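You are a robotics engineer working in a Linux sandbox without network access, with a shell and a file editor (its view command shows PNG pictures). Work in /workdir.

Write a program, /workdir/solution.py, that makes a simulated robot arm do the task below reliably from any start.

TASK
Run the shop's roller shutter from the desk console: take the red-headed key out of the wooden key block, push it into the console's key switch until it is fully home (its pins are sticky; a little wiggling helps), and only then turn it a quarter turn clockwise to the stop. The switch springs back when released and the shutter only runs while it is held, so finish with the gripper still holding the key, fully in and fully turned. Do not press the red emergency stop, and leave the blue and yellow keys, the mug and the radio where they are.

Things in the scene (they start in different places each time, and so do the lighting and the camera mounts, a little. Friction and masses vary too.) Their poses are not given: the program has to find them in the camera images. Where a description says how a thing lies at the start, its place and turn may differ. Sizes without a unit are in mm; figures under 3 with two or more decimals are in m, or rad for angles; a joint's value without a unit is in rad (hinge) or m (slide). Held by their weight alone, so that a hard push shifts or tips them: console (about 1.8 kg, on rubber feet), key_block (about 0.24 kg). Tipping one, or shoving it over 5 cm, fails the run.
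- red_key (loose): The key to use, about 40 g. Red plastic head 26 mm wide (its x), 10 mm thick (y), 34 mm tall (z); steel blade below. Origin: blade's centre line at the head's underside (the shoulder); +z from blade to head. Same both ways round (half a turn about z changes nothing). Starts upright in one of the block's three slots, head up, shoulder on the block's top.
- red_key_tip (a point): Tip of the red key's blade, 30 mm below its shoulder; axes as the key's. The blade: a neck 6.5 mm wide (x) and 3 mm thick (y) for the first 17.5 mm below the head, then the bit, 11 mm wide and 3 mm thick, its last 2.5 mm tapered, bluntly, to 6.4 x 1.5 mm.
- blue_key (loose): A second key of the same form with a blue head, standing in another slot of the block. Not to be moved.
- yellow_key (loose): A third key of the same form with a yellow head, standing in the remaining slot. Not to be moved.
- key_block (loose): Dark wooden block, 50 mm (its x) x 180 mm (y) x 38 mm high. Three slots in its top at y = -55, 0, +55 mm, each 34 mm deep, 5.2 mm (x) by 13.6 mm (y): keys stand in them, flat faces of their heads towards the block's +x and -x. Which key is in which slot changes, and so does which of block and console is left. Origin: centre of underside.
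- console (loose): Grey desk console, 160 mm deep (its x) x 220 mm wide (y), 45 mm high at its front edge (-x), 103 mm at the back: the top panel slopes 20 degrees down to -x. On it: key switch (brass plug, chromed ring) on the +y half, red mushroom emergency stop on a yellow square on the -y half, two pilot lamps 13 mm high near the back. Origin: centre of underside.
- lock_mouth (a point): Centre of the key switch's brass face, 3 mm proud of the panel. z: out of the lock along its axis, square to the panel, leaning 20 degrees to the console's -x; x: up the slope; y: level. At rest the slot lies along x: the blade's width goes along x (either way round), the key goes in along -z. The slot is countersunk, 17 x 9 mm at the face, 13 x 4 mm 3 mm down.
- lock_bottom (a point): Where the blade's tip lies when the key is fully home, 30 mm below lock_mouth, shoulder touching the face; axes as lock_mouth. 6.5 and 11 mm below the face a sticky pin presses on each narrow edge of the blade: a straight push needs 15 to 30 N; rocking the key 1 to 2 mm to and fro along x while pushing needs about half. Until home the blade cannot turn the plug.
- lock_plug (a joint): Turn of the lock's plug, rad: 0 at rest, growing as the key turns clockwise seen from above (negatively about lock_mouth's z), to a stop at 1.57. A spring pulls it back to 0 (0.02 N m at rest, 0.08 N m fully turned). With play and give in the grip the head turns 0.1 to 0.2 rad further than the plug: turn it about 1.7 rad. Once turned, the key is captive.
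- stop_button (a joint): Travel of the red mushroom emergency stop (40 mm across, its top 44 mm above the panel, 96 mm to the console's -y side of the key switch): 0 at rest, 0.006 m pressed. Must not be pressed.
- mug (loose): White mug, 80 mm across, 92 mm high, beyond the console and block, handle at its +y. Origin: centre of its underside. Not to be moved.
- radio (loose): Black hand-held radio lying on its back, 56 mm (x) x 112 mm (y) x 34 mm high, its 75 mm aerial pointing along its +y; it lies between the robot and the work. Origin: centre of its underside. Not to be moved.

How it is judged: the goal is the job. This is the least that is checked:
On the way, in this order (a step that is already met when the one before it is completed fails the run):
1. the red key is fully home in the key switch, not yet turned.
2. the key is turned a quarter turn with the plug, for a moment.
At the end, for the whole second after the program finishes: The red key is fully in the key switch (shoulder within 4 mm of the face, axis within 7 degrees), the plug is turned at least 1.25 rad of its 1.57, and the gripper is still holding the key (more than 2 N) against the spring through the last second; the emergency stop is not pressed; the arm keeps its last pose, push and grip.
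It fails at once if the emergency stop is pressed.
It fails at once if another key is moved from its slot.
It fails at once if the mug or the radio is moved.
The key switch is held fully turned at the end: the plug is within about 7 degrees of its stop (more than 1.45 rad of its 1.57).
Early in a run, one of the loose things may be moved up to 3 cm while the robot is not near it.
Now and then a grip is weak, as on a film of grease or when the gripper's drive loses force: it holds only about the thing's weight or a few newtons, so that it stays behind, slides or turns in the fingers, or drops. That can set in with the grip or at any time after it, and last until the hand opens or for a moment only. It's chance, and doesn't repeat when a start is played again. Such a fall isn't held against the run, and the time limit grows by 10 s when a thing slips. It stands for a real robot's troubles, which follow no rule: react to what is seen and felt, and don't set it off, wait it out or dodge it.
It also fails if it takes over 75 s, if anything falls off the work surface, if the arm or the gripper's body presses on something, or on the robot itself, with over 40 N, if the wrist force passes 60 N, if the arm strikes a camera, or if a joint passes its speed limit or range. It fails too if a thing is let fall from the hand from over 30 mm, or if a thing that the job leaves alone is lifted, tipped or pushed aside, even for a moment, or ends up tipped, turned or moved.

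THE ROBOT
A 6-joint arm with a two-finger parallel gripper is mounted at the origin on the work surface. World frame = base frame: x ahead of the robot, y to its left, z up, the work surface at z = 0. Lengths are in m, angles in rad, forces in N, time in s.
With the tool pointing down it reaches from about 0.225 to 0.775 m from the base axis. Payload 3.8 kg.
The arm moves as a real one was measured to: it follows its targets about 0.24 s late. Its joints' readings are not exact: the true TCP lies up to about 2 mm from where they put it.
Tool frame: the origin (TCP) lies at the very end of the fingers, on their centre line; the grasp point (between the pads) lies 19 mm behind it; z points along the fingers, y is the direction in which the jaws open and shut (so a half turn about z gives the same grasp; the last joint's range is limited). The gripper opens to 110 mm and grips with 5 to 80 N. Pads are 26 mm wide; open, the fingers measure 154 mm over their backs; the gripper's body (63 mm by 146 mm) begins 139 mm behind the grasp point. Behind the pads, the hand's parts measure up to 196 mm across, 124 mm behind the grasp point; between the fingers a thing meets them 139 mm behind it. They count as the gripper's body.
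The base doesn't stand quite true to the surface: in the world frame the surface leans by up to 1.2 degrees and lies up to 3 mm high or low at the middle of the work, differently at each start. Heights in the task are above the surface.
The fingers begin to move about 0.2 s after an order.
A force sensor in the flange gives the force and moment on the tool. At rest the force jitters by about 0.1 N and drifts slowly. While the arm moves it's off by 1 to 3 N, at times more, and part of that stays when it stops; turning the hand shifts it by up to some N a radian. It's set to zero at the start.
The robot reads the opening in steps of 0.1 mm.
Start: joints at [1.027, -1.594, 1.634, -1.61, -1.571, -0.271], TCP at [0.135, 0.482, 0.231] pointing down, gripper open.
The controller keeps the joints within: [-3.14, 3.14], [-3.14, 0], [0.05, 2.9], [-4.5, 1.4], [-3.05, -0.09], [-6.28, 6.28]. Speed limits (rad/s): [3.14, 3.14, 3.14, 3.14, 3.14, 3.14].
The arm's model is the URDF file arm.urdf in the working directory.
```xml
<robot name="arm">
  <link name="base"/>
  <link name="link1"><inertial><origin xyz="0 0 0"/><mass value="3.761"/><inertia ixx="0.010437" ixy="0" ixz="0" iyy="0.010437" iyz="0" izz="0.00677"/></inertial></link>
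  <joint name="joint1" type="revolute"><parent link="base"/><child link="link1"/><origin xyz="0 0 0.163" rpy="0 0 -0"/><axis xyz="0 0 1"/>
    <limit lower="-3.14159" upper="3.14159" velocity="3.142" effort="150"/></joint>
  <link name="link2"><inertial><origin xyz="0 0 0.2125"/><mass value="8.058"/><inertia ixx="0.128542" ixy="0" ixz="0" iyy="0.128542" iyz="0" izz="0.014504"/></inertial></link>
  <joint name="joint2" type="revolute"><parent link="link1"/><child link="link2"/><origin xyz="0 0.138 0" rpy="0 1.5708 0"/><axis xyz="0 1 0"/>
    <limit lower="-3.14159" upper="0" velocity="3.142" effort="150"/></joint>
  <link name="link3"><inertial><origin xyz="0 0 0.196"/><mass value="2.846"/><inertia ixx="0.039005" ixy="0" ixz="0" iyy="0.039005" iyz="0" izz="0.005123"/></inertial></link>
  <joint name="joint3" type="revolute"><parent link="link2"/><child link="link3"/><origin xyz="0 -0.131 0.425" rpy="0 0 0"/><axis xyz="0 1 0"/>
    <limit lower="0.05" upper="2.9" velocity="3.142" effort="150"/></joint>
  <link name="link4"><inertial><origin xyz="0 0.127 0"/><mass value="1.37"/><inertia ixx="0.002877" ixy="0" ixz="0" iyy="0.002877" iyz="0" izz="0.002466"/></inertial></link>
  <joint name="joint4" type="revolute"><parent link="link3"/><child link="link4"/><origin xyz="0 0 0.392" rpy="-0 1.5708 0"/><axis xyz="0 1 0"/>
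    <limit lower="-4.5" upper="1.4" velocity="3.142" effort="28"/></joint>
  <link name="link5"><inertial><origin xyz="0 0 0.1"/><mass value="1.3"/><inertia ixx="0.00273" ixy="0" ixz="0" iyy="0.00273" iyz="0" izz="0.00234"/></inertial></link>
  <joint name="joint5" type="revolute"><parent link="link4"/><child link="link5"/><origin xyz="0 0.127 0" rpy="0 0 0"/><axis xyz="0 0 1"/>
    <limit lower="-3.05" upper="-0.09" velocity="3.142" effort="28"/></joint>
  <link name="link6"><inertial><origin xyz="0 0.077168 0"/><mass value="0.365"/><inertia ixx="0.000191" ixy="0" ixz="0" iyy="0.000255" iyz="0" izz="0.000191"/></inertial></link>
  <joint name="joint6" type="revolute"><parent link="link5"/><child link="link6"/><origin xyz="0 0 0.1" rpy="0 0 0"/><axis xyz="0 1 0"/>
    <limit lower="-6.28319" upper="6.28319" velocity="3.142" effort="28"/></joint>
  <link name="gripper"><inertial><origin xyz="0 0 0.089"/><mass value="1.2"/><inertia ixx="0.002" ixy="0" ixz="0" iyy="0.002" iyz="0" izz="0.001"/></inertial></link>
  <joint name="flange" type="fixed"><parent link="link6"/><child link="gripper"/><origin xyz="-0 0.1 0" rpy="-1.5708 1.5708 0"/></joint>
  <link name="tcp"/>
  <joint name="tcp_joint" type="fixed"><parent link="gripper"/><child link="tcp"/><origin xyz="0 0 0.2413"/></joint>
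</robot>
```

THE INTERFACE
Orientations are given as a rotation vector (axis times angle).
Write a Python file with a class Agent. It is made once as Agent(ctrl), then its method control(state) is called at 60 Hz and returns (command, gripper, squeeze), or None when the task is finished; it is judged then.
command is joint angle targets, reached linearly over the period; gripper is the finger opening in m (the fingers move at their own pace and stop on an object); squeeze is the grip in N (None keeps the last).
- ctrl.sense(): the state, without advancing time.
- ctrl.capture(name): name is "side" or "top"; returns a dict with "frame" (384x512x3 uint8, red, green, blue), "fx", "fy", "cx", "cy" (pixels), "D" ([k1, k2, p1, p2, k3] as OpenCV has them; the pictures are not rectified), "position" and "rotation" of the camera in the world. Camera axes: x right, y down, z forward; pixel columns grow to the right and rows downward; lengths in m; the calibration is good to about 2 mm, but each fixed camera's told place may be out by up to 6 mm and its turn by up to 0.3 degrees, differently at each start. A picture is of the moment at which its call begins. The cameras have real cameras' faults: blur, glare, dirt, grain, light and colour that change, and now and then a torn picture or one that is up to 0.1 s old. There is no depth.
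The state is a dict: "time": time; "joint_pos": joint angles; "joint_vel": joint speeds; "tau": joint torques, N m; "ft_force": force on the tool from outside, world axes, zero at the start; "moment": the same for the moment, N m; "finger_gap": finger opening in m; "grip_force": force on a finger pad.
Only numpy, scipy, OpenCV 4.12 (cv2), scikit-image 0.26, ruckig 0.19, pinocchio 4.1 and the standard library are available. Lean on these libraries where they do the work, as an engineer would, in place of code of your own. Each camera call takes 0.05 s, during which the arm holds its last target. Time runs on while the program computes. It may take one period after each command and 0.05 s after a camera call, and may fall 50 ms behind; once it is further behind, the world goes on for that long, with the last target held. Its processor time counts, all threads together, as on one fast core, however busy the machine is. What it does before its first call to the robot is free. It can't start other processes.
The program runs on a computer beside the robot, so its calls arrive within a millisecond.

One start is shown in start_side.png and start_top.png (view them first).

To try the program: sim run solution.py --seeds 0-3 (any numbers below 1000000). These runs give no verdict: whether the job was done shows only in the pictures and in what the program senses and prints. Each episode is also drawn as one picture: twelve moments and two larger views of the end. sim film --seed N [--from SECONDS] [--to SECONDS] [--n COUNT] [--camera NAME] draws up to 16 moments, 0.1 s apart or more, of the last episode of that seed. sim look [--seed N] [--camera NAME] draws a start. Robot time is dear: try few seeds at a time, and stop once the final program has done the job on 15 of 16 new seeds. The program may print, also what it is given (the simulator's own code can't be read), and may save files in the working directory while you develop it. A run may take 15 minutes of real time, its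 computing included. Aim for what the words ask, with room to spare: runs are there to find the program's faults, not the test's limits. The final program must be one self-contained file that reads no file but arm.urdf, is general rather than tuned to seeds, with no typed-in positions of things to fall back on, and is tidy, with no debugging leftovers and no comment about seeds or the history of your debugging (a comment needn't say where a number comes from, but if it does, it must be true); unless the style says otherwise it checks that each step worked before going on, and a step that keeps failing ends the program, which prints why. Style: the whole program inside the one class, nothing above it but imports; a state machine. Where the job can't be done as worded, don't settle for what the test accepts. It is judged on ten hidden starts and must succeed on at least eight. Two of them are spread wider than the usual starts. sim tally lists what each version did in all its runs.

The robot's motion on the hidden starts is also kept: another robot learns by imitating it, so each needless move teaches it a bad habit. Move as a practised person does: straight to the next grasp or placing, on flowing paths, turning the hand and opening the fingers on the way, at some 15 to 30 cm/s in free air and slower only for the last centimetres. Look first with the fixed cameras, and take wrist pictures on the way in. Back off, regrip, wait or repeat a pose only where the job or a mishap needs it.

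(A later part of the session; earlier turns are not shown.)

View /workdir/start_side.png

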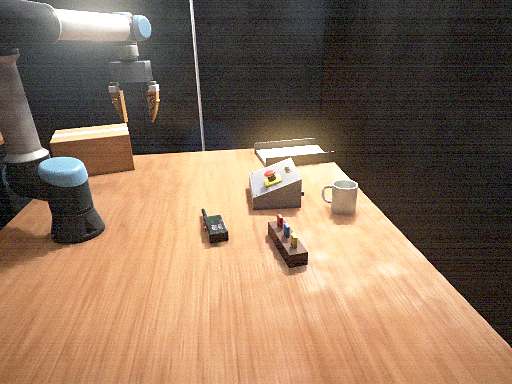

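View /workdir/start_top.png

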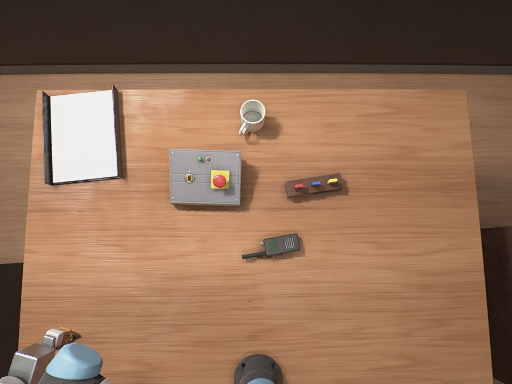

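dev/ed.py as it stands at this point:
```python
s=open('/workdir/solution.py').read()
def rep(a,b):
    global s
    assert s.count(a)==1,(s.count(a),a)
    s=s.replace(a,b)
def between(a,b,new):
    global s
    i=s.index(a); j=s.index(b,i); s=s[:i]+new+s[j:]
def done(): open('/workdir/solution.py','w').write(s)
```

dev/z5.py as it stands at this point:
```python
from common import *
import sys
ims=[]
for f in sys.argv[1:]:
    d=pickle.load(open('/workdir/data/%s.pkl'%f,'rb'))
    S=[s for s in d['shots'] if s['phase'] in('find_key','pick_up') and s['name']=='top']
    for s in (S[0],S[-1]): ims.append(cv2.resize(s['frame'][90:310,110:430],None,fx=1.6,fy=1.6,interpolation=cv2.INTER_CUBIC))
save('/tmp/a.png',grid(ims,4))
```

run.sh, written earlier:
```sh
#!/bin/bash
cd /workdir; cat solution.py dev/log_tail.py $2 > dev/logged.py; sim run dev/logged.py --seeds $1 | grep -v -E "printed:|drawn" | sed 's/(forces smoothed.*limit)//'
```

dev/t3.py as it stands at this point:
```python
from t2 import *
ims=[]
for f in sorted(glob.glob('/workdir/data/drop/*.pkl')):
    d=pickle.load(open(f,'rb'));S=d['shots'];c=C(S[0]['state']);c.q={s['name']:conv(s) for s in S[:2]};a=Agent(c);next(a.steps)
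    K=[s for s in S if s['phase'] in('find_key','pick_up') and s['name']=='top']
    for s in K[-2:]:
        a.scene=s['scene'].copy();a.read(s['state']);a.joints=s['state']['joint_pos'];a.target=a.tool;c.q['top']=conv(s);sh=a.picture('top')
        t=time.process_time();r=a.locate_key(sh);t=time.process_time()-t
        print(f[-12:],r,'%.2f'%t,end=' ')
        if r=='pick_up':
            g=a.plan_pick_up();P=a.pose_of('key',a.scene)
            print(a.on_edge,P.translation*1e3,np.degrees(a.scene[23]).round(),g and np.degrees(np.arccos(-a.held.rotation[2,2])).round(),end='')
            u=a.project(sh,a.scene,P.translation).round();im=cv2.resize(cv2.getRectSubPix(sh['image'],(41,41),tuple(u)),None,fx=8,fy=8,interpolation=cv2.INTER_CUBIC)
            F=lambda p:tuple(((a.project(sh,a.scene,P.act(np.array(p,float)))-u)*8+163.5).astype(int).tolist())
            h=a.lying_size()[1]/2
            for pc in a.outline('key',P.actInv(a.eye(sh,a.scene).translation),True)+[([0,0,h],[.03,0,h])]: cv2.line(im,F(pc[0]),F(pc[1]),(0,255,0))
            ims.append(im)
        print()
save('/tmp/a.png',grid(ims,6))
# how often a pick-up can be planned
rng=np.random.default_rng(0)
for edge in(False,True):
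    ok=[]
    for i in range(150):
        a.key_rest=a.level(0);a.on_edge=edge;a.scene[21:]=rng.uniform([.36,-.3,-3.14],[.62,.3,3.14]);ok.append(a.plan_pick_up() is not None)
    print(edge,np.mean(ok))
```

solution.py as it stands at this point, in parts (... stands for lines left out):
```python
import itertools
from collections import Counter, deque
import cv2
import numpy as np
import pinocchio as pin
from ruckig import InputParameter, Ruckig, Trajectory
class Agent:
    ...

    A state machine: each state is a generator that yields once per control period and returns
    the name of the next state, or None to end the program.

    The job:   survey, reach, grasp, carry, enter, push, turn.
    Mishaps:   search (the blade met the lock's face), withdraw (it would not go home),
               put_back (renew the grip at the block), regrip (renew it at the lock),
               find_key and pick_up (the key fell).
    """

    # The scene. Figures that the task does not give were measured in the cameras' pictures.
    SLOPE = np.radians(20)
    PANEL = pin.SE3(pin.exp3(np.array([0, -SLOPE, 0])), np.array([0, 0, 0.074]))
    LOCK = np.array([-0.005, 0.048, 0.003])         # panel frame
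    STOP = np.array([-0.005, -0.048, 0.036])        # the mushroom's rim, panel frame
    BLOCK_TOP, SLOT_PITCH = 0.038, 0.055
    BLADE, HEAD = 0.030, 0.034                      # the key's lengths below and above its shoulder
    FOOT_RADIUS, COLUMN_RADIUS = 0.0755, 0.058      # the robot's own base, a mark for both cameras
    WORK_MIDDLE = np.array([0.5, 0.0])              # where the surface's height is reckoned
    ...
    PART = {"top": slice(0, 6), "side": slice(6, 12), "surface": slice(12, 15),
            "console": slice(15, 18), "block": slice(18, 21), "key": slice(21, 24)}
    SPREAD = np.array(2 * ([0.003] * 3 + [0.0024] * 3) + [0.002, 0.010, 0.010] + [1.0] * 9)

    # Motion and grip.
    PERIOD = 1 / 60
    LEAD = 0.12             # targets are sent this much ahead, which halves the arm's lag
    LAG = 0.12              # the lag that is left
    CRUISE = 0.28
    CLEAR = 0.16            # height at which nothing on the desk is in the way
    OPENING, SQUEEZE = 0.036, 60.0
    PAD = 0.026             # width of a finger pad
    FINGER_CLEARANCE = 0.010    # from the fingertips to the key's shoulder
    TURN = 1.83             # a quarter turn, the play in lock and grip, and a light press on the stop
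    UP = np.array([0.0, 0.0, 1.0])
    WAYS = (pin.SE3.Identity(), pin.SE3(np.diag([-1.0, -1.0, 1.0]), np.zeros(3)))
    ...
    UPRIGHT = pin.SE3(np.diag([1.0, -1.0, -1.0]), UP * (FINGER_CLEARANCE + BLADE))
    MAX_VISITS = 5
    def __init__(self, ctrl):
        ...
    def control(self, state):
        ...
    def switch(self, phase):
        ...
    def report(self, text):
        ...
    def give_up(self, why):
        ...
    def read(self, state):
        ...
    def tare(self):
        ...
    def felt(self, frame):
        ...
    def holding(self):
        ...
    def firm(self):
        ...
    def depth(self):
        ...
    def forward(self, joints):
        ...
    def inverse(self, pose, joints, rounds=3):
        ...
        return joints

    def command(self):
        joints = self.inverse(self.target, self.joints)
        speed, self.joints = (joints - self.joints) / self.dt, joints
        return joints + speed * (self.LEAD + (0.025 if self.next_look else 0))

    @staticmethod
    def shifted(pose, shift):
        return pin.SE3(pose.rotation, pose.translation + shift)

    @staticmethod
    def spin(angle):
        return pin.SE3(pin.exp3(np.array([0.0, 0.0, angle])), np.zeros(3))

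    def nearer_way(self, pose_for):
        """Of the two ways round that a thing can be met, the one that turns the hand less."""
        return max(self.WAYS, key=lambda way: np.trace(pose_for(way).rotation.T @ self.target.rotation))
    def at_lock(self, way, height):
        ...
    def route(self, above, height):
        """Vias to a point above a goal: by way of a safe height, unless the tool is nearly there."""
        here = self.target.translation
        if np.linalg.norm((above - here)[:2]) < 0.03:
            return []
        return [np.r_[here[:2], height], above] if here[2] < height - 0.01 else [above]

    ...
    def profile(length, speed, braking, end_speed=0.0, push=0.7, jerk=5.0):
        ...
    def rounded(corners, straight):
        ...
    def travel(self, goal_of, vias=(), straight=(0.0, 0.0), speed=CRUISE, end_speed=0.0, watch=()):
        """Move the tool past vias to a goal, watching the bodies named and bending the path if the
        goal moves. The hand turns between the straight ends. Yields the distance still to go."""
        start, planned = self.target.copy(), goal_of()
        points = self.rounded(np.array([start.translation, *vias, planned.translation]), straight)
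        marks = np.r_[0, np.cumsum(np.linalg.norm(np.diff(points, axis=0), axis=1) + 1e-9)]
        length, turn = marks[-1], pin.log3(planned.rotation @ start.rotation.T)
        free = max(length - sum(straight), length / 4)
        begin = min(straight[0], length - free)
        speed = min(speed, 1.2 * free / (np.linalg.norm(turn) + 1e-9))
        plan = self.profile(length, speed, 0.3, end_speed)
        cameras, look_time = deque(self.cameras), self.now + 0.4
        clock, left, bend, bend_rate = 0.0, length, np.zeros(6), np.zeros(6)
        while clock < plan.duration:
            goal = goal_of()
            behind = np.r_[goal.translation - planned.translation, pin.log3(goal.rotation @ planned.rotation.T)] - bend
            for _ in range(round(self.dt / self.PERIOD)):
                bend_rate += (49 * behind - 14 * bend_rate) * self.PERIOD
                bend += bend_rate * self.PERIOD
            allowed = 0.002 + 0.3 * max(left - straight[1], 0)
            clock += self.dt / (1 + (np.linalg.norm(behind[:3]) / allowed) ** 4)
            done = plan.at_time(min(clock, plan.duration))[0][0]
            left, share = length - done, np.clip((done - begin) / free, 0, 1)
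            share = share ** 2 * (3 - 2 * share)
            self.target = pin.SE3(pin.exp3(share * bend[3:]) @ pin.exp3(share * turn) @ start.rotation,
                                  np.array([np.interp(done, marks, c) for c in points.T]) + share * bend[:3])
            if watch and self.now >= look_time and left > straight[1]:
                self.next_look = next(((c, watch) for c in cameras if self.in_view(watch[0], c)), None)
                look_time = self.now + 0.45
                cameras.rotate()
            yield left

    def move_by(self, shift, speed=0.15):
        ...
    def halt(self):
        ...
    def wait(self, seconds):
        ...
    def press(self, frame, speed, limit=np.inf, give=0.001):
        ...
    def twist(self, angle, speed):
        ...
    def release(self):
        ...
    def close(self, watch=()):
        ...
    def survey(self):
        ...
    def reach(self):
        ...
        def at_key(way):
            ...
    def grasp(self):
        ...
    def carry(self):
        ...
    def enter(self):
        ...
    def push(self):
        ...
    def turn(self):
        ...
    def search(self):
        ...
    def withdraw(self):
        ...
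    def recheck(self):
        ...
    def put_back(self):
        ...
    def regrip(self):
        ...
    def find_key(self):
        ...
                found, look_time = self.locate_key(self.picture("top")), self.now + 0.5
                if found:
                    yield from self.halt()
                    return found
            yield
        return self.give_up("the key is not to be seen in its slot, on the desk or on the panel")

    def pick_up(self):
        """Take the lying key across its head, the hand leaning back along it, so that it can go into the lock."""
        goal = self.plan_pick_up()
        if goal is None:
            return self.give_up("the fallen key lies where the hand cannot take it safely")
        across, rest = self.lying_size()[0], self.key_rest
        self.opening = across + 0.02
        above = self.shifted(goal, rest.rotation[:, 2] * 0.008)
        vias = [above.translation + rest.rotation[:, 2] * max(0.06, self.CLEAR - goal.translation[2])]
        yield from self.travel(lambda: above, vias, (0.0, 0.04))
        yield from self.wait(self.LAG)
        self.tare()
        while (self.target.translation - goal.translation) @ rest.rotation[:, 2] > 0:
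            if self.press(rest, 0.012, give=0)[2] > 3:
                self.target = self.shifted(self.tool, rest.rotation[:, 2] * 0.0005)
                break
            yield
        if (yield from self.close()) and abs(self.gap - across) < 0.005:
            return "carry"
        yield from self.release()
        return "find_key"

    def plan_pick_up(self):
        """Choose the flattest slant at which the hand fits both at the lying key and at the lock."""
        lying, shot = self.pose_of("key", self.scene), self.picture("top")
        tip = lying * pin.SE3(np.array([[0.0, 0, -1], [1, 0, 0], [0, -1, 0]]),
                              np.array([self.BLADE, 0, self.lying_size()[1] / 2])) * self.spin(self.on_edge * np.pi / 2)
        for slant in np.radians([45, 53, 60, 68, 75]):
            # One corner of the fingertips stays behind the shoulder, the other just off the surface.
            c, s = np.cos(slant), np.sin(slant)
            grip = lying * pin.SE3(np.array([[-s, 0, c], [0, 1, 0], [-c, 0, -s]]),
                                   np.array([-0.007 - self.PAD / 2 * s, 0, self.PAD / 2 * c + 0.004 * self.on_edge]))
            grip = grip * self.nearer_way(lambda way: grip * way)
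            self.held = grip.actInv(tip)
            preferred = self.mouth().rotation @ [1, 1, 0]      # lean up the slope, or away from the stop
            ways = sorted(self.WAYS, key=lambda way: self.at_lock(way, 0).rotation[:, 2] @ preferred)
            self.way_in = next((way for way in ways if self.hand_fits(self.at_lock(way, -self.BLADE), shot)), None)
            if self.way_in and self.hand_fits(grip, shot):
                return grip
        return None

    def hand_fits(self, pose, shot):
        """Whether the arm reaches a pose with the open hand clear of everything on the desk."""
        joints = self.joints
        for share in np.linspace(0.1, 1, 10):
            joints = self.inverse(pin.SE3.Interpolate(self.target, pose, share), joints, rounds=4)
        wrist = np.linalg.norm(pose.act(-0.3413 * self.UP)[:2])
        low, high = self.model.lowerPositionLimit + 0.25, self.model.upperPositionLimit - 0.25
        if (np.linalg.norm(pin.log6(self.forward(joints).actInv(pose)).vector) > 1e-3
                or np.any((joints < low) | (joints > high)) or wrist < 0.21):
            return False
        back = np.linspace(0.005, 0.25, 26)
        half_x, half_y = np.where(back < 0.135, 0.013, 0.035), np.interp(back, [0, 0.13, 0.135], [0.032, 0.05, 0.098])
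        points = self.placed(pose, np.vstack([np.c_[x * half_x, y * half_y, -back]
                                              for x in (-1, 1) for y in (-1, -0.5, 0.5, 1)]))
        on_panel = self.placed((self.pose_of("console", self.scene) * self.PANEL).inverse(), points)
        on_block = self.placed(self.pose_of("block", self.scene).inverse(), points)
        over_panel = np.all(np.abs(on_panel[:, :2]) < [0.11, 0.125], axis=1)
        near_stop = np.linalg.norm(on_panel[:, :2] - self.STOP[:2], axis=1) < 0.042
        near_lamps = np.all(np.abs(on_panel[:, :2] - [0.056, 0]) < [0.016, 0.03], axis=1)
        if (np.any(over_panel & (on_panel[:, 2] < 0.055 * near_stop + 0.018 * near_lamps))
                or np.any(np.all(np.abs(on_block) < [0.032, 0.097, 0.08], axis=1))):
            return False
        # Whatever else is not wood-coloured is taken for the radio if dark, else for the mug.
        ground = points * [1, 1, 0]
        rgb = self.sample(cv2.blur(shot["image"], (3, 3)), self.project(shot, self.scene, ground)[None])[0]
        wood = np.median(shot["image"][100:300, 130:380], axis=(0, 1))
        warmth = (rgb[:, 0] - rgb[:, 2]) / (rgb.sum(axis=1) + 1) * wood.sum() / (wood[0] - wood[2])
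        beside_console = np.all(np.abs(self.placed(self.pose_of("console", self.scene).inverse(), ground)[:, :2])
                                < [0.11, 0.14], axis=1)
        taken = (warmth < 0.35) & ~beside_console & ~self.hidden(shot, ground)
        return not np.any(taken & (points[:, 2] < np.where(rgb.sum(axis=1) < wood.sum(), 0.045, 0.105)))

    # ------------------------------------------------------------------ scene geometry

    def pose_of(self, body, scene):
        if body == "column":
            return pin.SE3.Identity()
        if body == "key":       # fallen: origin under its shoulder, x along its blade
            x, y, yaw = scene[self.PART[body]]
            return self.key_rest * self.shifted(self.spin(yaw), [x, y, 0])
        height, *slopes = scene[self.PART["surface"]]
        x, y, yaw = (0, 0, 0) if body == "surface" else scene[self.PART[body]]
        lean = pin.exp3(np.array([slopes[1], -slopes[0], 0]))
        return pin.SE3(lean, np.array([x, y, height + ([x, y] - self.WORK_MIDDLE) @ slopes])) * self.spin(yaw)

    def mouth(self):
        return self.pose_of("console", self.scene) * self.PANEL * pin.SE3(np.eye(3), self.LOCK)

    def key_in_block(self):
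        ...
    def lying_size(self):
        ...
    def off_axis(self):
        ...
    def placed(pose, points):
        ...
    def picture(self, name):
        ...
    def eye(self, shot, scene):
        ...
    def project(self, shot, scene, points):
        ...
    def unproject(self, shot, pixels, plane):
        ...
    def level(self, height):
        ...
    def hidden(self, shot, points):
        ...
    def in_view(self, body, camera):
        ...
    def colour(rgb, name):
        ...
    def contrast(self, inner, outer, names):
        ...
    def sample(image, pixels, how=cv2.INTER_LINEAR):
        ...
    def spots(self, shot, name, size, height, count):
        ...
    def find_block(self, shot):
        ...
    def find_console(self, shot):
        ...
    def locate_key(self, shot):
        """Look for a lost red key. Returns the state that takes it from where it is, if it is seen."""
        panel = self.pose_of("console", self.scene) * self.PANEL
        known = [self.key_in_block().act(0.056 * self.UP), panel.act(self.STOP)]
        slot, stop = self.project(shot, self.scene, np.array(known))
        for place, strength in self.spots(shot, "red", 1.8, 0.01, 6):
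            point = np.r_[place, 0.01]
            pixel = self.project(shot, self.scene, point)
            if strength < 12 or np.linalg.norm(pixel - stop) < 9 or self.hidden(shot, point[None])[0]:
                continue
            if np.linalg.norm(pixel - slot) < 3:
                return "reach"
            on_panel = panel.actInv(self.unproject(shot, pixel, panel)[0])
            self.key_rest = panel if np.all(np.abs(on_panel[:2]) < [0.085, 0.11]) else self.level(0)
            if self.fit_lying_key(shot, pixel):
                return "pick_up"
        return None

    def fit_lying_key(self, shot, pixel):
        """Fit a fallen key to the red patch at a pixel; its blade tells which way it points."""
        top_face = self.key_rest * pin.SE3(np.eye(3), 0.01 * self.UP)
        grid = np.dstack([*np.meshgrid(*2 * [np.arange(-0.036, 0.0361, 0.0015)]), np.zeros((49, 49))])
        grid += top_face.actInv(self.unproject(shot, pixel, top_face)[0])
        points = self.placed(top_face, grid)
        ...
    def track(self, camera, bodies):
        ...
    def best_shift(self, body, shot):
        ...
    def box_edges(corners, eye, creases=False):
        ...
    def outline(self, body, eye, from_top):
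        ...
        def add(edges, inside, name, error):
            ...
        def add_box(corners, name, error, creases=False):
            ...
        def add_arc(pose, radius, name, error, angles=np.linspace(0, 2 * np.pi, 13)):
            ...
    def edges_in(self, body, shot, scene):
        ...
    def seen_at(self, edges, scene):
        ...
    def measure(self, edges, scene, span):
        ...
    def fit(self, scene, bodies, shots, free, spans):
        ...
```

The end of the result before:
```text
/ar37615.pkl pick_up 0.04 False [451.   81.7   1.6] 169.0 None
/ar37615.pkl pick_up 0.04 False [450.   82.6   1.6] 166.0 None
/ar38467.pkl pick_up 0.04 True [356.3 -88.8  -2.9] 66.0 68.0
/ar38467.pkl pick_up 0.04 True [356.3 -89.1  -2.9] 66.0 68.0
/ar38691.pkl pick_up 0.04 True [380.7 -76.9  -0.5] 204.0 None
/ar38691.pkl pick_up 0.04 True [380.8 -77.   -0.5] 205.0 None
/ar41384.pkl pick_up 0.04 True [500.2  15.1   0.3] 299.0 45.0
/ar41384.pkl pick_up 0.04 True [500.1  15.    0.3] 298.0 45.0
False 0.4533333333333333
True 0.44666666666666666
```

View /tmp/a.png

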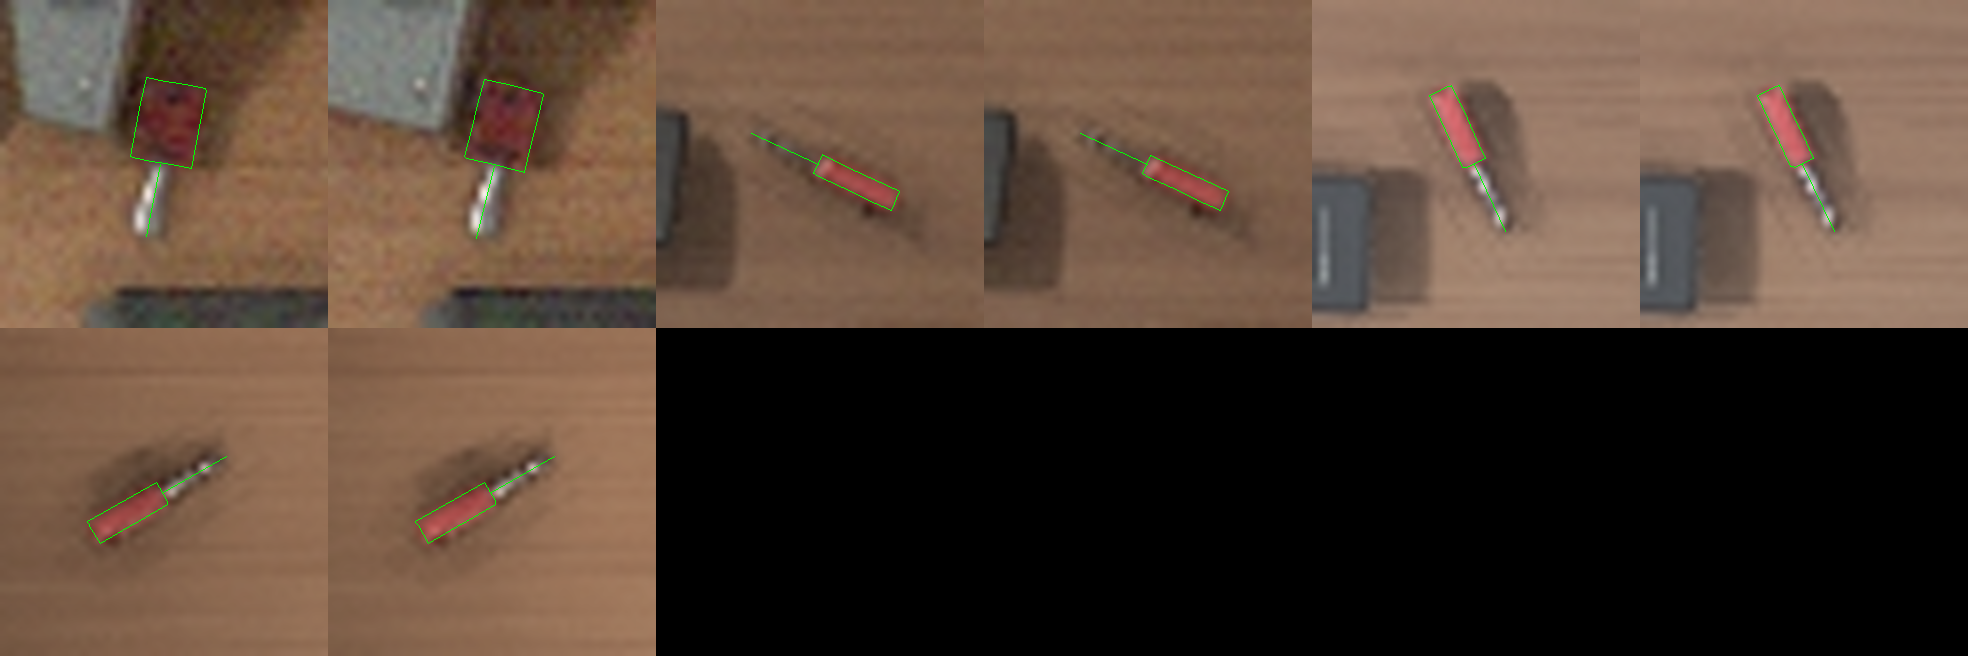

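```bash
cd /workdir; cat > dev/edit3.py <<'EOF'
from ed import *
rep("find_key and pick_up (the key fell).","find_key, pick_up and move_key (the key fell).")
between("    def pick_up(self):","    def hand_fits",'''    def pick_up(self):
        """Take the fallen key with the hand leaning back along it, a hold in which it can go into the lock."""
        grip = self.slanted_grip(self.picture("top"))
        if grip is None:
            return "move_key"
        return "carry" if (yield from self.take_fallen(grip)) else "find_key"

    def move_key(self):
        """Lift the fallen key from straight above and lay it where there is room for a slanted grip."""
        shot, rest = self.picture("top"), self.key_rest
        grip, here = self.fallen_grip(np.pi / 2), self.pose_of("key", self.scene).translation[:2]
        if not self.hand_fits(grip, shot):
            return self.give_up("the fallen key lies too close to something to be taken")
        relative = self.pose_of("key", self.scene).actInv(grip)
        places = sorted(itertools.product(np.arange(0.38, 0.65, 0.04), np.arange(-0.32, 0.33, 0.04)),
                        key=lambda place: np.linalg.norm(place - here))
        self.key_rest = self.level(0)
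        for place, yaw in itertools.product(places, np.radians([90, -90, 180, 0])):
            self.scene[self.PART["key"]] = *place, yaw
            laid = self.pose_of("key", self.scene)
            if all(self.hand_clear(laid * self.shifted(relative, [x, 0, 0]), shot) for x in (-0.02, 0, 0.02, 0.04)):
                if self.slanted_grip(shot):
                    break
        else:
            return self.give_up("there is no room to lay the fallen key")
        if not (yield from self.take_fallen(grip, rest)):
            return "find_key"
        yield from self.set_down(laid * relative, self.key_rest)
        if not self.holding():
            return "find_key"
        yield from self.release()
        yield from self.move_by(0.1 * self.UP)
        return "pick_up"

    # ------------------------------------------------------------------ handling a fallen key

    def set_down(self, goal, rest):
        """Bring the hand down to a pose at a surface, the last millimetres by feel."""
        up = rest.rotation[:, 2]
        above = self.shifted(goal, 0.008 * up)
        over = above.translation + max(0.06, self.CLEAR - goal.translation[2]) * up
        vias = self.route(over, self.CLEAR) or [over]
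        yield from self.travel(lambda: above, vias, (0.06 * (len(vias) - 1), 0.06))
        yield from self.wait(2 * self.LAG)
        self.tare()
        while (self.target.translation - goal.translation) @ up > 0:
            if self.press(rest, 0.012, give=0)[2] > 3:
                self.target = self.shifted(self.tool, 0.0005 * up)
                break
            yield

    def take_fallen(self, grip, rest=None):
        """Close on the fallen key's head. Returns whether that worked."""
        across = self.fallen_size()[0]
        self.opening = across + 0.018
        yield from self.set_down(grip, rest or self.key_rest)
        if (yield from self.close()) and abs(self.gap - across) < 0.005:
            return True
        yield from self.release()
        return False

    def fallen_grip(self, slant):
        """The tool's pose on the fallen key's head, at an angle to its blade: one corner of the
        fingertips stays behind the shoulder, the other just off the surface."""
        c, s = np.cos(slant), np.sin(slant)
        tips = np.array([-0.007 - self.PAD / 2 * s, 0, self.PAD / 2 * c + 0.002 * s ** 2 + 0.003 * self.on_edge])
        grip = self.pose_of("key", self.scene) * pin.SE3(np.array([[-s, 0, c], [0, 1, 0], [-c, 0, -s]]), tips)
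        return grip * self.nearer_way(lambda way: grip * way)

    def slanted_grip(self, shot):
        """A grip with which the hand fits both at the fallen key and at the lock; sets the hold to match."""
        tip = pin.SE3(np.array([[0.0, 0, -1], [1, 0, 0], [0, -1, 0]]), np.array([self.BLADE, 0, self.fallen_size()[1] / 2]))
        tip = self.pose_of("key", self.scene) * tip * self.spin(self.on_edge * np.pi / 2)
        leaning = self.mouth().rotation @ [1, 1, 0]     # rather up the slope, or away from the stop button
        for slant in np.radians([45, 55]):
            grip = self.fallen_grip(slant)
            if self.hand_fits(grip, shot):
                self.held = grip.actInv(tip)
                for self.way_in in sorted(self.WAYS, key=lambda way: self.at_lock(way, 0).rotation[:, 2] @ leaning):
                    if self.hand_fits(self.at_lock(self.way_in, -self.BLADE), shot):
                        return grip
        return None

''')
between("    def hand_fits","        back = np.linspace",'''    def hand_fits(self, pose, shot):
        """Whether the arm reaches a pose, well within its limits and with the hand clear of things."""
        if not self.hand_clear(pose, shot):
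            return False
        joints = self.joints
        for share in np.linspace(0.1, 1, 10):
            joints = self.inverse(pin.SE3.Interpolate(self.target, pose, share), joints, rounds=4)
        reached = np.linalg.norm(pin.log6(self.forward(joints).actInv(pose)).vector) < 1e-3
        margin = np.minimum(joints - self.model.lowerPositionLimit, self.model.upperPositionLimit - joints)
        return reached and margin.min() > 0.3 and np.linalg.norm(self.data.oMi[6].translation[:2]) > 0.23

    def hand_clear(self, pose, shot):
        """Whether the half-open hand at a pose is clear of everything on the desk."""
''')
between("        ground = points * [1, 1, 0]","    # ------------------------------------------------------------------ scene geom",'''        ground = points * [1, 1, 0]
        pixels, first = self.project(shot, self.scene, ground)[None], self.cameras["top"]["image"]
        rgb = np.where(self.hidden(shot, ground)[:, None], self.sample(first, pixels)[0], self.sample(shot["image"], pixels)[0])
        wood = np.median(first[100:300:8, 130:380:8], axis=(0, 1))
        warmth = (rgb[:, 0] - rgb[:, 2]) / (rgb.sum(axis=1) + 1) * wood.sum() / (wood[0] - wood[2])
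        by_console = self.placed(self.pose_of("console", self.scene).inverse(), ground)
        taken = (warmth < 0.35) & np.any(np.abs(by_console[:, :2]) > [0.11, 0.14], axis=1)
        return not np.any(taken & (points[:, 2] < np.where(rgb.sum(axis=1) < wood.sum(), 0.045, 0.105)))

''')
import ed
ed.s=ed.s.replace('lying_size','fallen_size').replace('fit_lying_key','fit_fallen_key')
done()
EOF
python dev/edit3.py; dev/run.sh 3-6 dev/x2.py
```

```text
seed 3: ran (21.13 s, 0.05 s of it while the program computed)
  peaks : {'wrist_N': 20.98, 'joint_speed': 1.0}
      1.9 side moved [21.2 -7.7  0.6 -0.1 -0.  -0.1  0.   0.   0. ]
      4.6 s, carry: the key may have slipped in the fingers
      4.8 s, carry: the grip did not hold
      5.0 s, find_key: looking for the key
     19.8 s, turn: the key is home and held against the stop
    r38467 reach@0.2 grasp@2.9 carry@3.2 find_key@5.0 pick_up@6.4 carry@9.8 enter@12.1 push@12.8 regrip@14.7 push@17.3 turn@17.6 None@19.8
      tip [ -0.6  -1.4 -30.7] at push end [  0.3  -1.1 -30.6] F [-8.4 -2.7  9.2] Mz 0.21 gap 7.5 grip 60
seed 4: ran (23.02 s, 0.05 s of it while the program computed)
  peaks : {'wrist_N': 30.5, 'joint_speed': 0.82}
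      2.9 side moved [17.5 -9.  13.2  0.   0.  -0.9  0.   0.   0. ]
      6.0 s, carry: the key may have slipped in the fingers
      6.2 s, carry: the grip did not hold
      6.4 s, find_key: looking for the key
     21.7 s, turn: the key is home and held against the stop
    r41384 reach@0.2 grasp@4.2 carry@4.6 find_key@6.4 pick_up@7.8 carry@11.0 enter@13.3 search@14.0 push@14.1 regrip@16.5 push@19.2 turn@19.4 None@21.7
      tip [  1.7   1.1 -30.1] at push end [  0.2   1.2 -30.6] F [0.9 2.7 1.3] Mz 0.17 gap 7.7 grip 60
seed 5: ran (22.28 s, 0.05 s of it while the program computed)
  peaks : {'wrist_N': 20.97, 'joint_speed': 0.74}
      3.9 top moved [-25.9  11.7  -1.6   0.    0.    0.    0.    0.    0. ]
      4.9 s, carry: the key may have slipped in the fingers
      5.1 s, carry: the grip did not hold
      5.3 s, find_key: looking for the key
     21.0 s, turn: the key is home and held against the stop
    r38691 reach@0.2 grasp@3.2 carry@3.5 find_key@5.3 pick_up@6.7 carry@10.0 enter@13.3 push@14.1 regrip@15.8 push@18.5 turn@18.7 None@21.0
      tip [  0.8  -0.  -30.2] at push end [  0.2  -0.2 -30.4] F [8.9 6.5 0.6] Mz -0.07 gap 7.6 grip 60
seed 6: ran (8.92 s, 0.05 s of it while the program computed)
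  peaks : {'wrist_N': 4.09, 'joint_speed': 0.33}
      2.9 side moved [23.6 -3.3  5.  -0.1  0.  -0.2  0.   0.   0. ]
      5.7 s, carry: the key may have slipped in the fingers
      5.9 s, carry: the grip did not hold
      6.1 s, find_key: looking for the key
      7.5 s, move_key: giving up: the fallen key lies too close to something to be taken
    r39552 reach@0.2 grasp@4.0 carry@4.3 find_key@6.1 pick_up@7.5 move_key@7.5 None@7.5
4 run
```

```bash
cd /workdir; cat > dev/v.py <<'E'
import pickle,sys,numpy as np
np.set_printoptions(precision=2,suppress=True,linewidth=200)
L=pickle.load(open('/workdir/data/%s.pkl'%sys.argv[1],'rb'))['log']
V=np.array([l['joint_vel'] for l in L]);i=np.abs(V).max(1).argmax()
for l in L[max(0,i-40):i+40:4]: print('%.2f'%l['time'],l['tag'],l['joint_vel'],l['joint_pos'],l['tool'][:3,3])
E
python dev/v.py r38467;python dev/v.py r41384; python dev/z5.py r39552 r38467; ls -t pics | head -4
```

View /tmp/a.png

```bash
cd /workdir; cp $(ls -t pics/film*_5.png | head -1) /tmp/b.png
```

View /tmp/b.png

```text
6.58 pick_up [-0.08 -0.03  0.03  0.    0.02 -0.07] [-0.03 -2.01  2.04 -1.95 -1.53 -0.13] [0.43 0.13 0.25]
6.65 pick_up [-0.19 -0.1   0.09  0.01  0.07 -0.19] [-0.04 -2.01  2.04 -1.95 -1.53 -0.14] [0.43 0.13 0.25]
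6.72 pick_up [-0.35 -0.19  0.18  0.01  0.15 -0.37] [-0.06 -2.02  2.05 -1.95 -1.52 -0.16] [0.42 0.13 0.25]
6.78 pick_up [-0.56 -0.31  0.29  0.01  0.28 -0.64] [-0.09 -2.04  2.07 -1.95 -1.51 -0.19] [0.42 0.12 0.25]
6.85 pick_up [-0.85 -0.45  0.4   0.05  0.47 -1.04] [-0.13 -2.06  2.09 -1.94 -1.48 -0.25] [0.42 0.11 0.24]
6.92 pick_up [-1.22 -0.59  0.5   0.16  0.74 -1.57] [-0.2  -2.1   2.12 -1.94 -1.44 -0.33] [0.41 0.1  0.24]
6.98 pick_up [-1.61 -0.68  0.53  0.38  1.02 -2.15] [-0.3  -2.14  2.15 -1.92 -1.38 -0.46] [0.41 0.08 0.23]
7.05 pick_up [-1.92 -0.66  0.48  0.7   1.2  -2.68] [-0.42 -2.18  2.19 -1.88 -1.31 -0.62] [0.4  0.07 0.23]
7.12 pick_up [-2.11 -0.52  0.35  1.07  1.24 -3.12] [-0.55 -2.23  2.22 -1.82 -1.22 -0.82] [0.4  0.05 0.22]
7.18 pick_up [-2.12 -0.26  0.2   1.35  1.12 -3.14] [-0.69 -2.25  2.23 -1.74 -1.15 -1.03] [0.39 0.03 0.21]
7.25 pick_up [-1.94  0.1   0.05  1.44  0.85 -3.14] [-0.83 -2.26  2.24 -1.65 -1.08 -1.24] [0.39 0.02 0.21]
7.32 pick_up [-1.64  0.49 -0.06  1.3   0.55 -3.14] [-0.95 -2.24  2.24 -1.56 -1.03 -1.45] [ 0.38 -0.    0.2 ]
7.38 pick_up [-1.28  0.82 -0.14  1.03  0.27 -3.14] [-1.05 -2.19  2.24 -1.48 -1.01 -1.66] [ 0.38 -0.02  0.19]
7.45 pick_up [-0.94  1.05 -0.19  0.71  0.05 -3.14] [-1.12 -2.13  2.22 -1.42 -1.   -1.86] [ 0.37 -0.03  0.18]
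7.52 pick_up [-0.66  1.18 -0.22  0.41 -0.09 -2.82] [-1.17 -2.06  2.21 -1.38 -1.   -2.07] [ 0.37 -0.05  0.18]
7.58 pick_up [-0.45  1.22 -0.22  0.16 -0.17 -1.92] [-1.21 -1.98  2.2  -1.36 -1.01 -2.22] [ 0.36 -0.06  0.16]
7.65 pick_up [-0.29  1.17 -0.17 -0.06 -0.21 -1.54] [-1.23 -1.9   2.18 -1.36 -1.02 -2.34] [ 0.36 -0.08  0.15]
7.72 pick_up [-0.17  1.04 -0.09 -0.24 -0.19 -1.16] [-1.25 -1.82  2.17 -1.37 -1.03 -2.43] [ 0.35 -0.09  0.14]
7.78 pick_up [-0.09  0.85  0.01 -0.38 -0.15 -0.8 ] [-1.26 -1.76  2.17 -1.39 -1.04 -2.49] [ 0.35 -0.09  0.12]
7.85 pick_up [-0.04  0.66  0.12 -0.48 -0.1  -0.49] [-1.26 -1.71  2.18 -1.42 -1.05 -2.54] [ 0.35 -0.1   0.11]
17.13 regrip [-0.01  0.06 -0.25  0.19 -0.   -0.01] [ 0.11 -0.83  0.91 -1.23 -1.42 -2.81] [0.6  0.26 0.09]
17.20 regrip [-0.02  0.09 -0.37  0.28 -0.01 -0.02] [ 0.11 -0.82  0.89 -1.21 -1.42 -2.81] [0.61 0.26 0.1 ]
17.27 regrip [-0.02  0.11 -0.45  0.33 -0.01 -0.02] [ 0.11 -0.82  0.86 -1.19 -1.42 -2.81] [0.61 0.25 0.11]
17.33 regrip [-0.02  0.13 -0.48  0.36 -0.01 -0.02] [ 0.11 -0.81  0.83 -1.17 -1.42 -2.81] [0.61 0.25 0.11]
17.40 regrip [-0.02  0.14 -0.51  0.37 -0.01 -0.02] [ 0.11 -0.8   0.8  -1.15 -1.42 -2.81] [0.62 0.25 0.12]
17.47 regrip [-0.01 -0.   -0.26  0.11 -0.05  0.02] [ 0.11 -0.79  0.77 -1.13 -1.42 -2.81] [0.62 0.25 0.13]
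17.53 regrip [ 0.06 -0.48  0.52 -0.61 -0.17  0.14] [ 0.11 -0.81  0.78 -1.14 -1.43 -2.81] [0.62 0.25 0.13]
17.60 regrip [ 0.16 -1.01  1.36 -1.38 -0.31  0.27] [ 0.12 -0.86  0.84 -1.21 -1.45 -2.79] [0.62 0.25 0.14]
17.67 regrip [ 0.28 -1.41  2.12 -2.07 -0.45  0.39] [ 0.13 -0.94  0.96 -1.32 -1.47 -2.77] [0.62 0.25 0.15]
17.73 regrip [ 0.38 -1.5   2.41 -2.46 -0.59  0.45] [ 0.15 -1.04  1.11 -1.48 -1.51 -2.74] [0.62 0.25 0.15]
17.80 regrip [ 0.45 -1.39  2.38 -2.58 -0.7   0.46] [ 0.18 -1.14  1.27 -1.65 -1.55 -2.71] [0.61 0.25 0.15]
17.87 regrip [ 0.48 -1.14  2.17 -2.52 -0.76  0.42] [ 0.21 -1.22  1.43 -1.82 -1.6  -2.68] [0.6  0.26 0.15]
17.93 regrip [ 0.45 -0.79  1.81 -2.29 -0.74  0.33] [ 0.24 -1.29  1.56 -1.98 -1.65 -2.66] [0.6  0.26 0.14]
18.00 regrip [ 0.34 -0.42  1.31 -1.83 -0.59  0.21] [ 0.27 -1.33  1.66 -2.12 -1.7  -2.64] [0.59 0.26 0.13]
18.07 regrip [ 0.17 -0.1   0.73 -1.13 -0.33  0.09] [ 0.29 -1.34  1.73 -2.22 -1.73 -2.63] [0.59 0.26 0.13]
18.13 regrip [ 0.03  0.08  0.3  -0.58 -0.11  0.01] [ 0.29 -1.34  1.76 -2.27 -1.74 -2.63] [0.59 0.26 0.12]
18.20 regrip [-0.02  0.15  0.15 -0.37 -0.03 -0.02] [ 0.29 -1.33  1.78 -2.3  -1.75 -2.63] [0.6  0.26 0.11]
18.27 regrip [-0.03  0.17  0.1  -0.29 -0.   -0.03] [ 0.29 -1.32  1.79 -2.32 -1.75 -2.63] [0.6  0.26 0.11]
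18.33 regrip [-0.03  0.16  0.07 -0.23  0.   -0.03] [ 0.29 -1.31  1.79 -2.34 -1.75 -2.63] [0.6  0.26 0.1 ]
18.40 regrip [-0.03  0.13  0.05 -0.18  0.01 -0.03] [ 0.29 -1.3   1.8  -2.36 -1.75 -2.63] [0.6  0.26 0.09]
film_42_6.png
film_42_5.png
film_42_4.png
film_42_3.png
```

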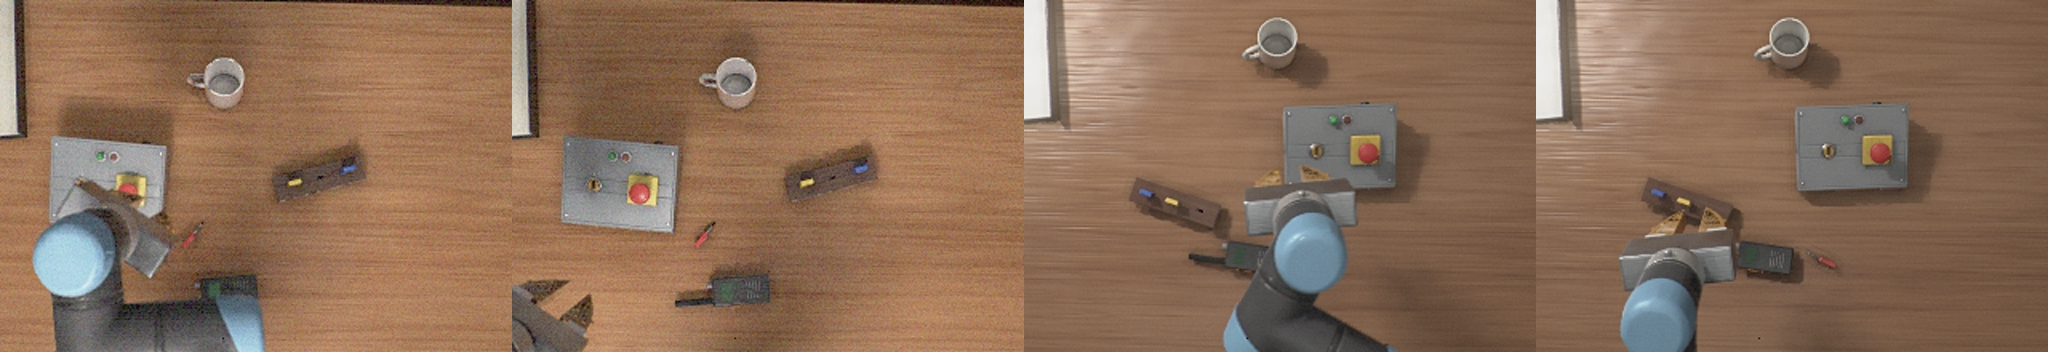

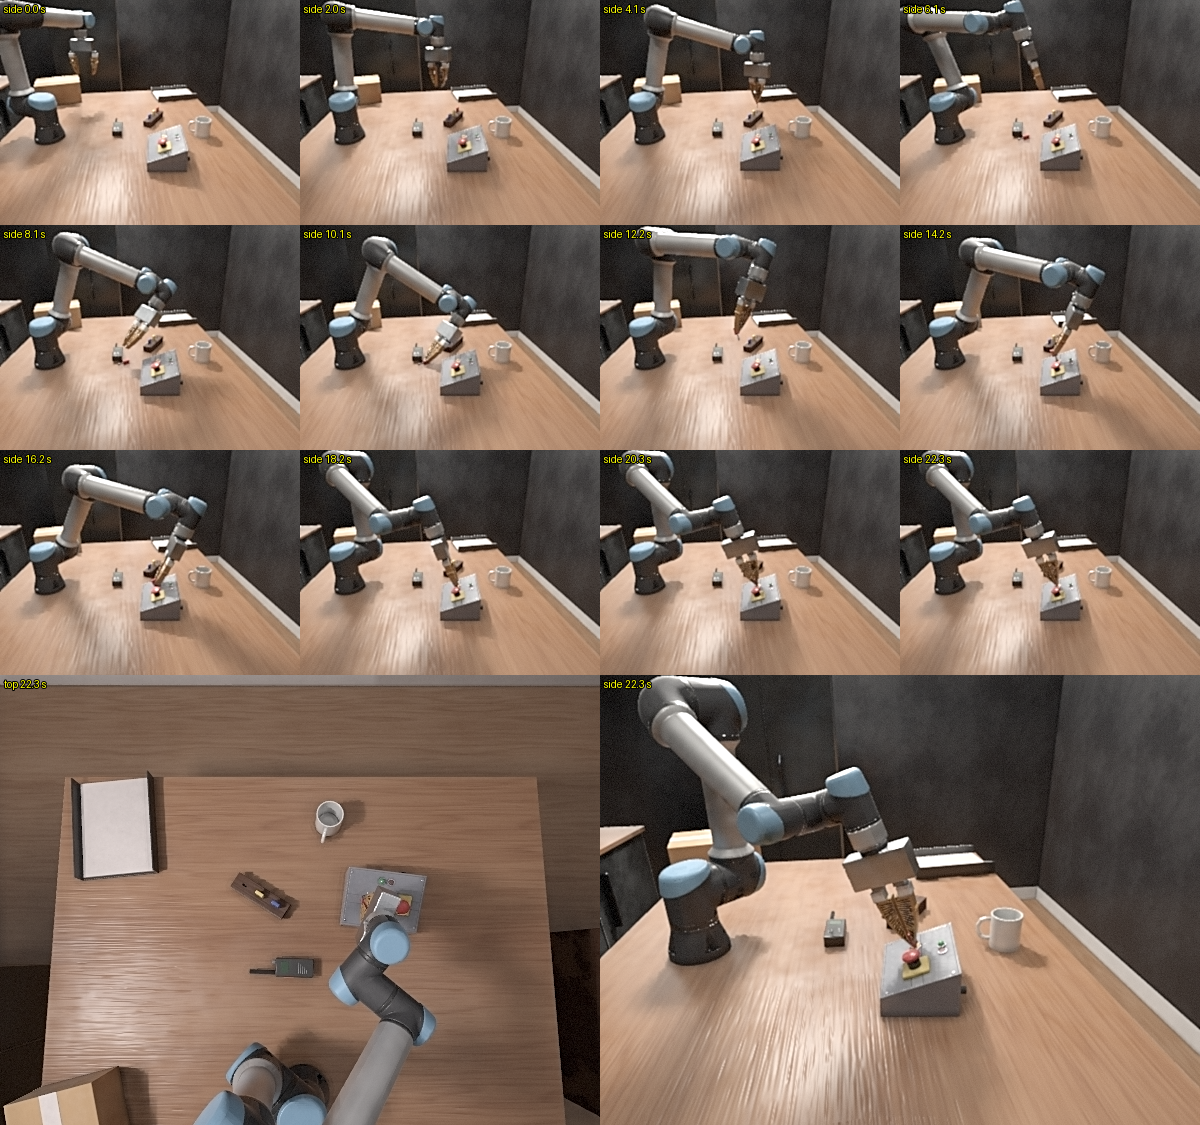

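```bash
cd /workdir; cat > dev/edit4.py <<'EOF'
from ed import *
between("        speed = min(speed, 1.2 * free","        cameras, look_time",'''
        def pose_at(done, bend):
            share = np.clip((done - begin) / free, 0, 1)
            share = share ** 2 * (3 - 2 * share)
            return pin.SE3(pin.exp3(share * bend[3:]) @ pin.exp3(share * turn) @ start.rotation,
                           np.array([np.interp(done, marks, c) for c in points.T]) + share * bend[:3])

        joints = [self.joints]
        for done in np.linspace(0, length, 21)[1:]:
            joints.append(self.inverse(pose_at(done, np.zeros(6)), joints[-1]))
        steepest = np.abs(np.diff(joints, axis=0)).max() * 20 / length
        plan = self.profile(length, min(speed, self.JOINT_SPEED / (steepest + 1e-9)), 0.3, end_speed)
''')
between("            left, share = length - done","            if watch and self.now",'''            self.target, left = pose_at(done, bend), length - done
''')
rep("    CRUISE = 0.28\n","    CRUISE, JOINT_SPEED = 0.28, 1.9\n")
between("        return [np.r_[here[:2], height], above] if","    @staticmethod\n    def profile",'''        vias = [np.r_[here[:2], height]] if here[2] < height - 0.01 else []
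        nearest = min(np.linspace(here[:2], above[:2], 20), key=np.linalg.norm)
        if np.linalg.norm(nearest) < 0.27:      # swing wide of the robot's base
            vias.append(np.r_[0.36 * nearest / np.linalg.norm(nearest), height + 0.02])
        return vias + [above]

''')
between("        half_x, half_y = np.where","        points = self.placed(pose",'''        half_x = np.where(back < 0.135, self.PAD / 2, 0.035)
        half_y = np.interp(back, [0, 0.13, 0.135], np.r_[self.fallen_size()[0] / 2 + np.array([0.02, 0.036]), 0.098])
''')
between("        on_panel = self.placed((self","        near_stop",'''        console = self.pose_of("console", self.scene)
        beyond_console = np.max(np.abs(self.placed(console.inverse(), points)[:, :2]) - [0.08, 0.11], axis=1)
        on_panel = self.placed((console * self.PANEL).inverse(), points)
        on_block = self.placed(self.pose_of("block", self.scene).inverse(), points)
''')
rep("np.any(over_panel & (","np.any((beyond_console < 0.005) & (")
between("        pixels, first = ","        wood = np",'''        first, pixels = self.cameras["top"]["image"], self.project(shot, self.scene, ground)
        patches = pixels[:, None] + np.array([[0, 0], [1, 1], [1, -1], [-1, 1], [-1, -1]])
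        rgb = np.where(self.hidden(shot, ground)[:, None, None], self.sample(first, patches),
                       self.sample(shot["image"], patches)).mean(axis=1)
''')
between("        by_console = ","        return not np.any(taken",'''        taken = (warmth < 0.35) & (beyond_console > 0.03)
''')
done()
EOF
python dev/edit4.py
cat > dev/xf.py <<'E'


Logged = Agent
class Agent(Logged):
    "injects one fault, chosen by the start"
    on=None; over=False; t0=None
    def mouth(s):
        m=super().mouth()
        if s.shots and isinstance(s.fault(),list) and s.held is s.UPRIGHT and not s.visits['withdraw']: return m*pin.SE3(np.eye(3),np.array(s.fault())*1e-3)
        return m
    def fault(s): return FAULTS[int(s.shots[0]['pose'][0,3]*1e5)]
    def control(s,st):
        out=super().control(st)
        if not out or not s.shots or isinstance(s.fault(),list): return out
        phase,delay,gap,length=s.fault()
        if s.phase==phase and s.t0 is None: s.t0=s.now
        if s.t0 is not None and not s.over and s.now>=s.t0+delay:
            if s.opening>.02 or s.now>s.t0+delay+length: s.over=True
            else: return out[0],gap,out[2]
        return out
E
(cat dev/xf.py; echo "FAULTS={38368:[0,6,0],40268:[-8,0,0],37615:('enter',0,.0098,99),38467:('grasp',0,.0098,99),41384:('turn',.2,.013,99),39552:('carry',1.1,.016,.15)}") > dev/x3.py; dev/run.sh 0-4 dev/x3.py;  dev/run.sh 6 dev/x3.py
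```

```text
seed 0: ran (14.43 s, 0.05 s of it while the program computed)
  peaks : {'wrist_N': 23.74, 'joint_speed': 0.44}
      4.0 top moved [  2.8 -17.   -4.5   0.    0.    0.    0.    0.    0. ]
      8.1 s, search: feeling for the slot
     13.1 s, turn: the key is home and held against the stop
    r38368 reach@0.2 grasp@4.0 carry@4.4 enter@6.9 search@7.5 push@9.1 turn@10.8 None@13.1
      tip [  1.8  -4.1 -30.2] at push end [  2.6  -3.6 -30.2] F [ 6.9  8.2 13.9] Mz 0.20 gap 7.7 grip 60
seed 1: ran (22.33 s, 0.05 s of it while the program computed)
  peaks : {'wrist_N': 30.99, 'joint_speed': 0.61}
      2.4 side moved [ 23.1 -10.1   0.4   0.    0.    0.    0.    0.    0. ]
      7.8 s, search: feeling for the slot
     15.9 s, push: the key is sliding in the fingers
     21.0 s, turn: the key is home and held against the stop
    r40268 reach@0.2 grasp@3.3 carry@3.7 enter@6.6 search@7.2 push@12.0 regrip@13.8 push@15.1 regrip@15.9 push@17.4 turn@18.8 None@21.0
      tip [  2.9   1.1 -19.7] at push end [  1.4  -0.9 -21.2] F [14.8 -7.8  8. ] Mz -0.05 gap 5.3 grip 62
seed 2: ran (28.43 s, 0.05 s of it while the program computed)
  peaks : {'wrist_N': 22.43, 'joint_speed': 0.6}
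      1.5 top moved [14.8 10.3 -0.6  0.  -0.1 -0.5  0.   0.   0. ]
      9.9 s, push: the key is sliding in the fingers
     27.1 s, turn: the key is home and held against the stop
    r37615 reach@0.2 grasp@4.0 carry@4.3 enter@7.0 push@7.8 withdraw@9.9 put_back@13.2 reach@19.4 grasp@19.7 carry@20.1 enter@22.8 push@23.5 turn@24.9 None@27.1
      tip [ -0.4   0.3 -28.7] at push end [  0.    0.3 -28.8] F [-2.   4.4  7.5] Mz 0.15 gap 7.6 grip 60
seed 3: ran (12.35 s, 0.05 s of it while the program computed)
  peaks : {'wrist_N': 22.18, 'joint_speed': 0.44}
      1.9 side moved [21.2 -7.7  0.6 -0.1 -0.  -0.1  0.   0.   0. ]
      3.7 s, grasp: poor grip
     11.1 s, turn: the key is home and held against the stop
    r38467 reach@0.2 grasp@2.9 reach@4.0 grasp@4.1 carry@4.4 enter@6.6 push@7.4 turn@8.8 None@11.1
      tip [ -0.6  -2.9 -29.4] at push end [  0.   -2.5 -29.4] F [-8.2 -3.2 10.2] Mz 0.20 gap 7.6 grip 60
seed 4: ran (19.13 s, 0.05 s of it while the program computed)
  peaks : {'wrist_N': 20.16, 'joint_speed': 0.44}
      2.9 side moved [17.5 -9.  13.2  0.   0.  -0.9  0.   0.   0. ]
     12.2 s, turn: the key did not reach the stop in a firm grip
     17.8 s, turn: the key is home and held against the stop
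    r41384 reach@0.2 grasp@4.2 carry@4.6 enter@7.7 push@8.5 turn@9.9 regrip@14.1 push@15.3 turn@15.6 None@17.8
      tip [  1.5   1.3 -30. ] at push end [  0.1   1.2 -30.5] F [0.2 4.  1.4] Mz 0.19 gap 7.7 grip 60
5 run
seed 6: ran (21.95 s, 0.05 s of it while the program computed)
  peaks : {'wrist_N': 20.58, 'joint_speed': 0.63}
      2.9 side moved [23.6 -3.3  5.  -0.1  0.  -0.2  0.   0.   0. ]
      5.6 s, carry: the key may have slipped in the fingers
      5.9 s, carry: the grip did not hold
      6.1 s, find_key: looking for the key
     20.6 s, turn: the key is home and held against the stop
    r39552 reach@0.2 grasp@4.0 carry@4.3 find_key@6.1 pick_up@7.5 carry@10.8 enter@13.1 push@13.8 regrip@15.1 push@18.1 turn@18.4 None@20.6
      tip [  1.6   0.2 -30. ] at push end [  0.2   0.3 -30.6] F [18.7  7.3  1.3] Mz 0.30 gap 7.7 grip 60
1 run
```

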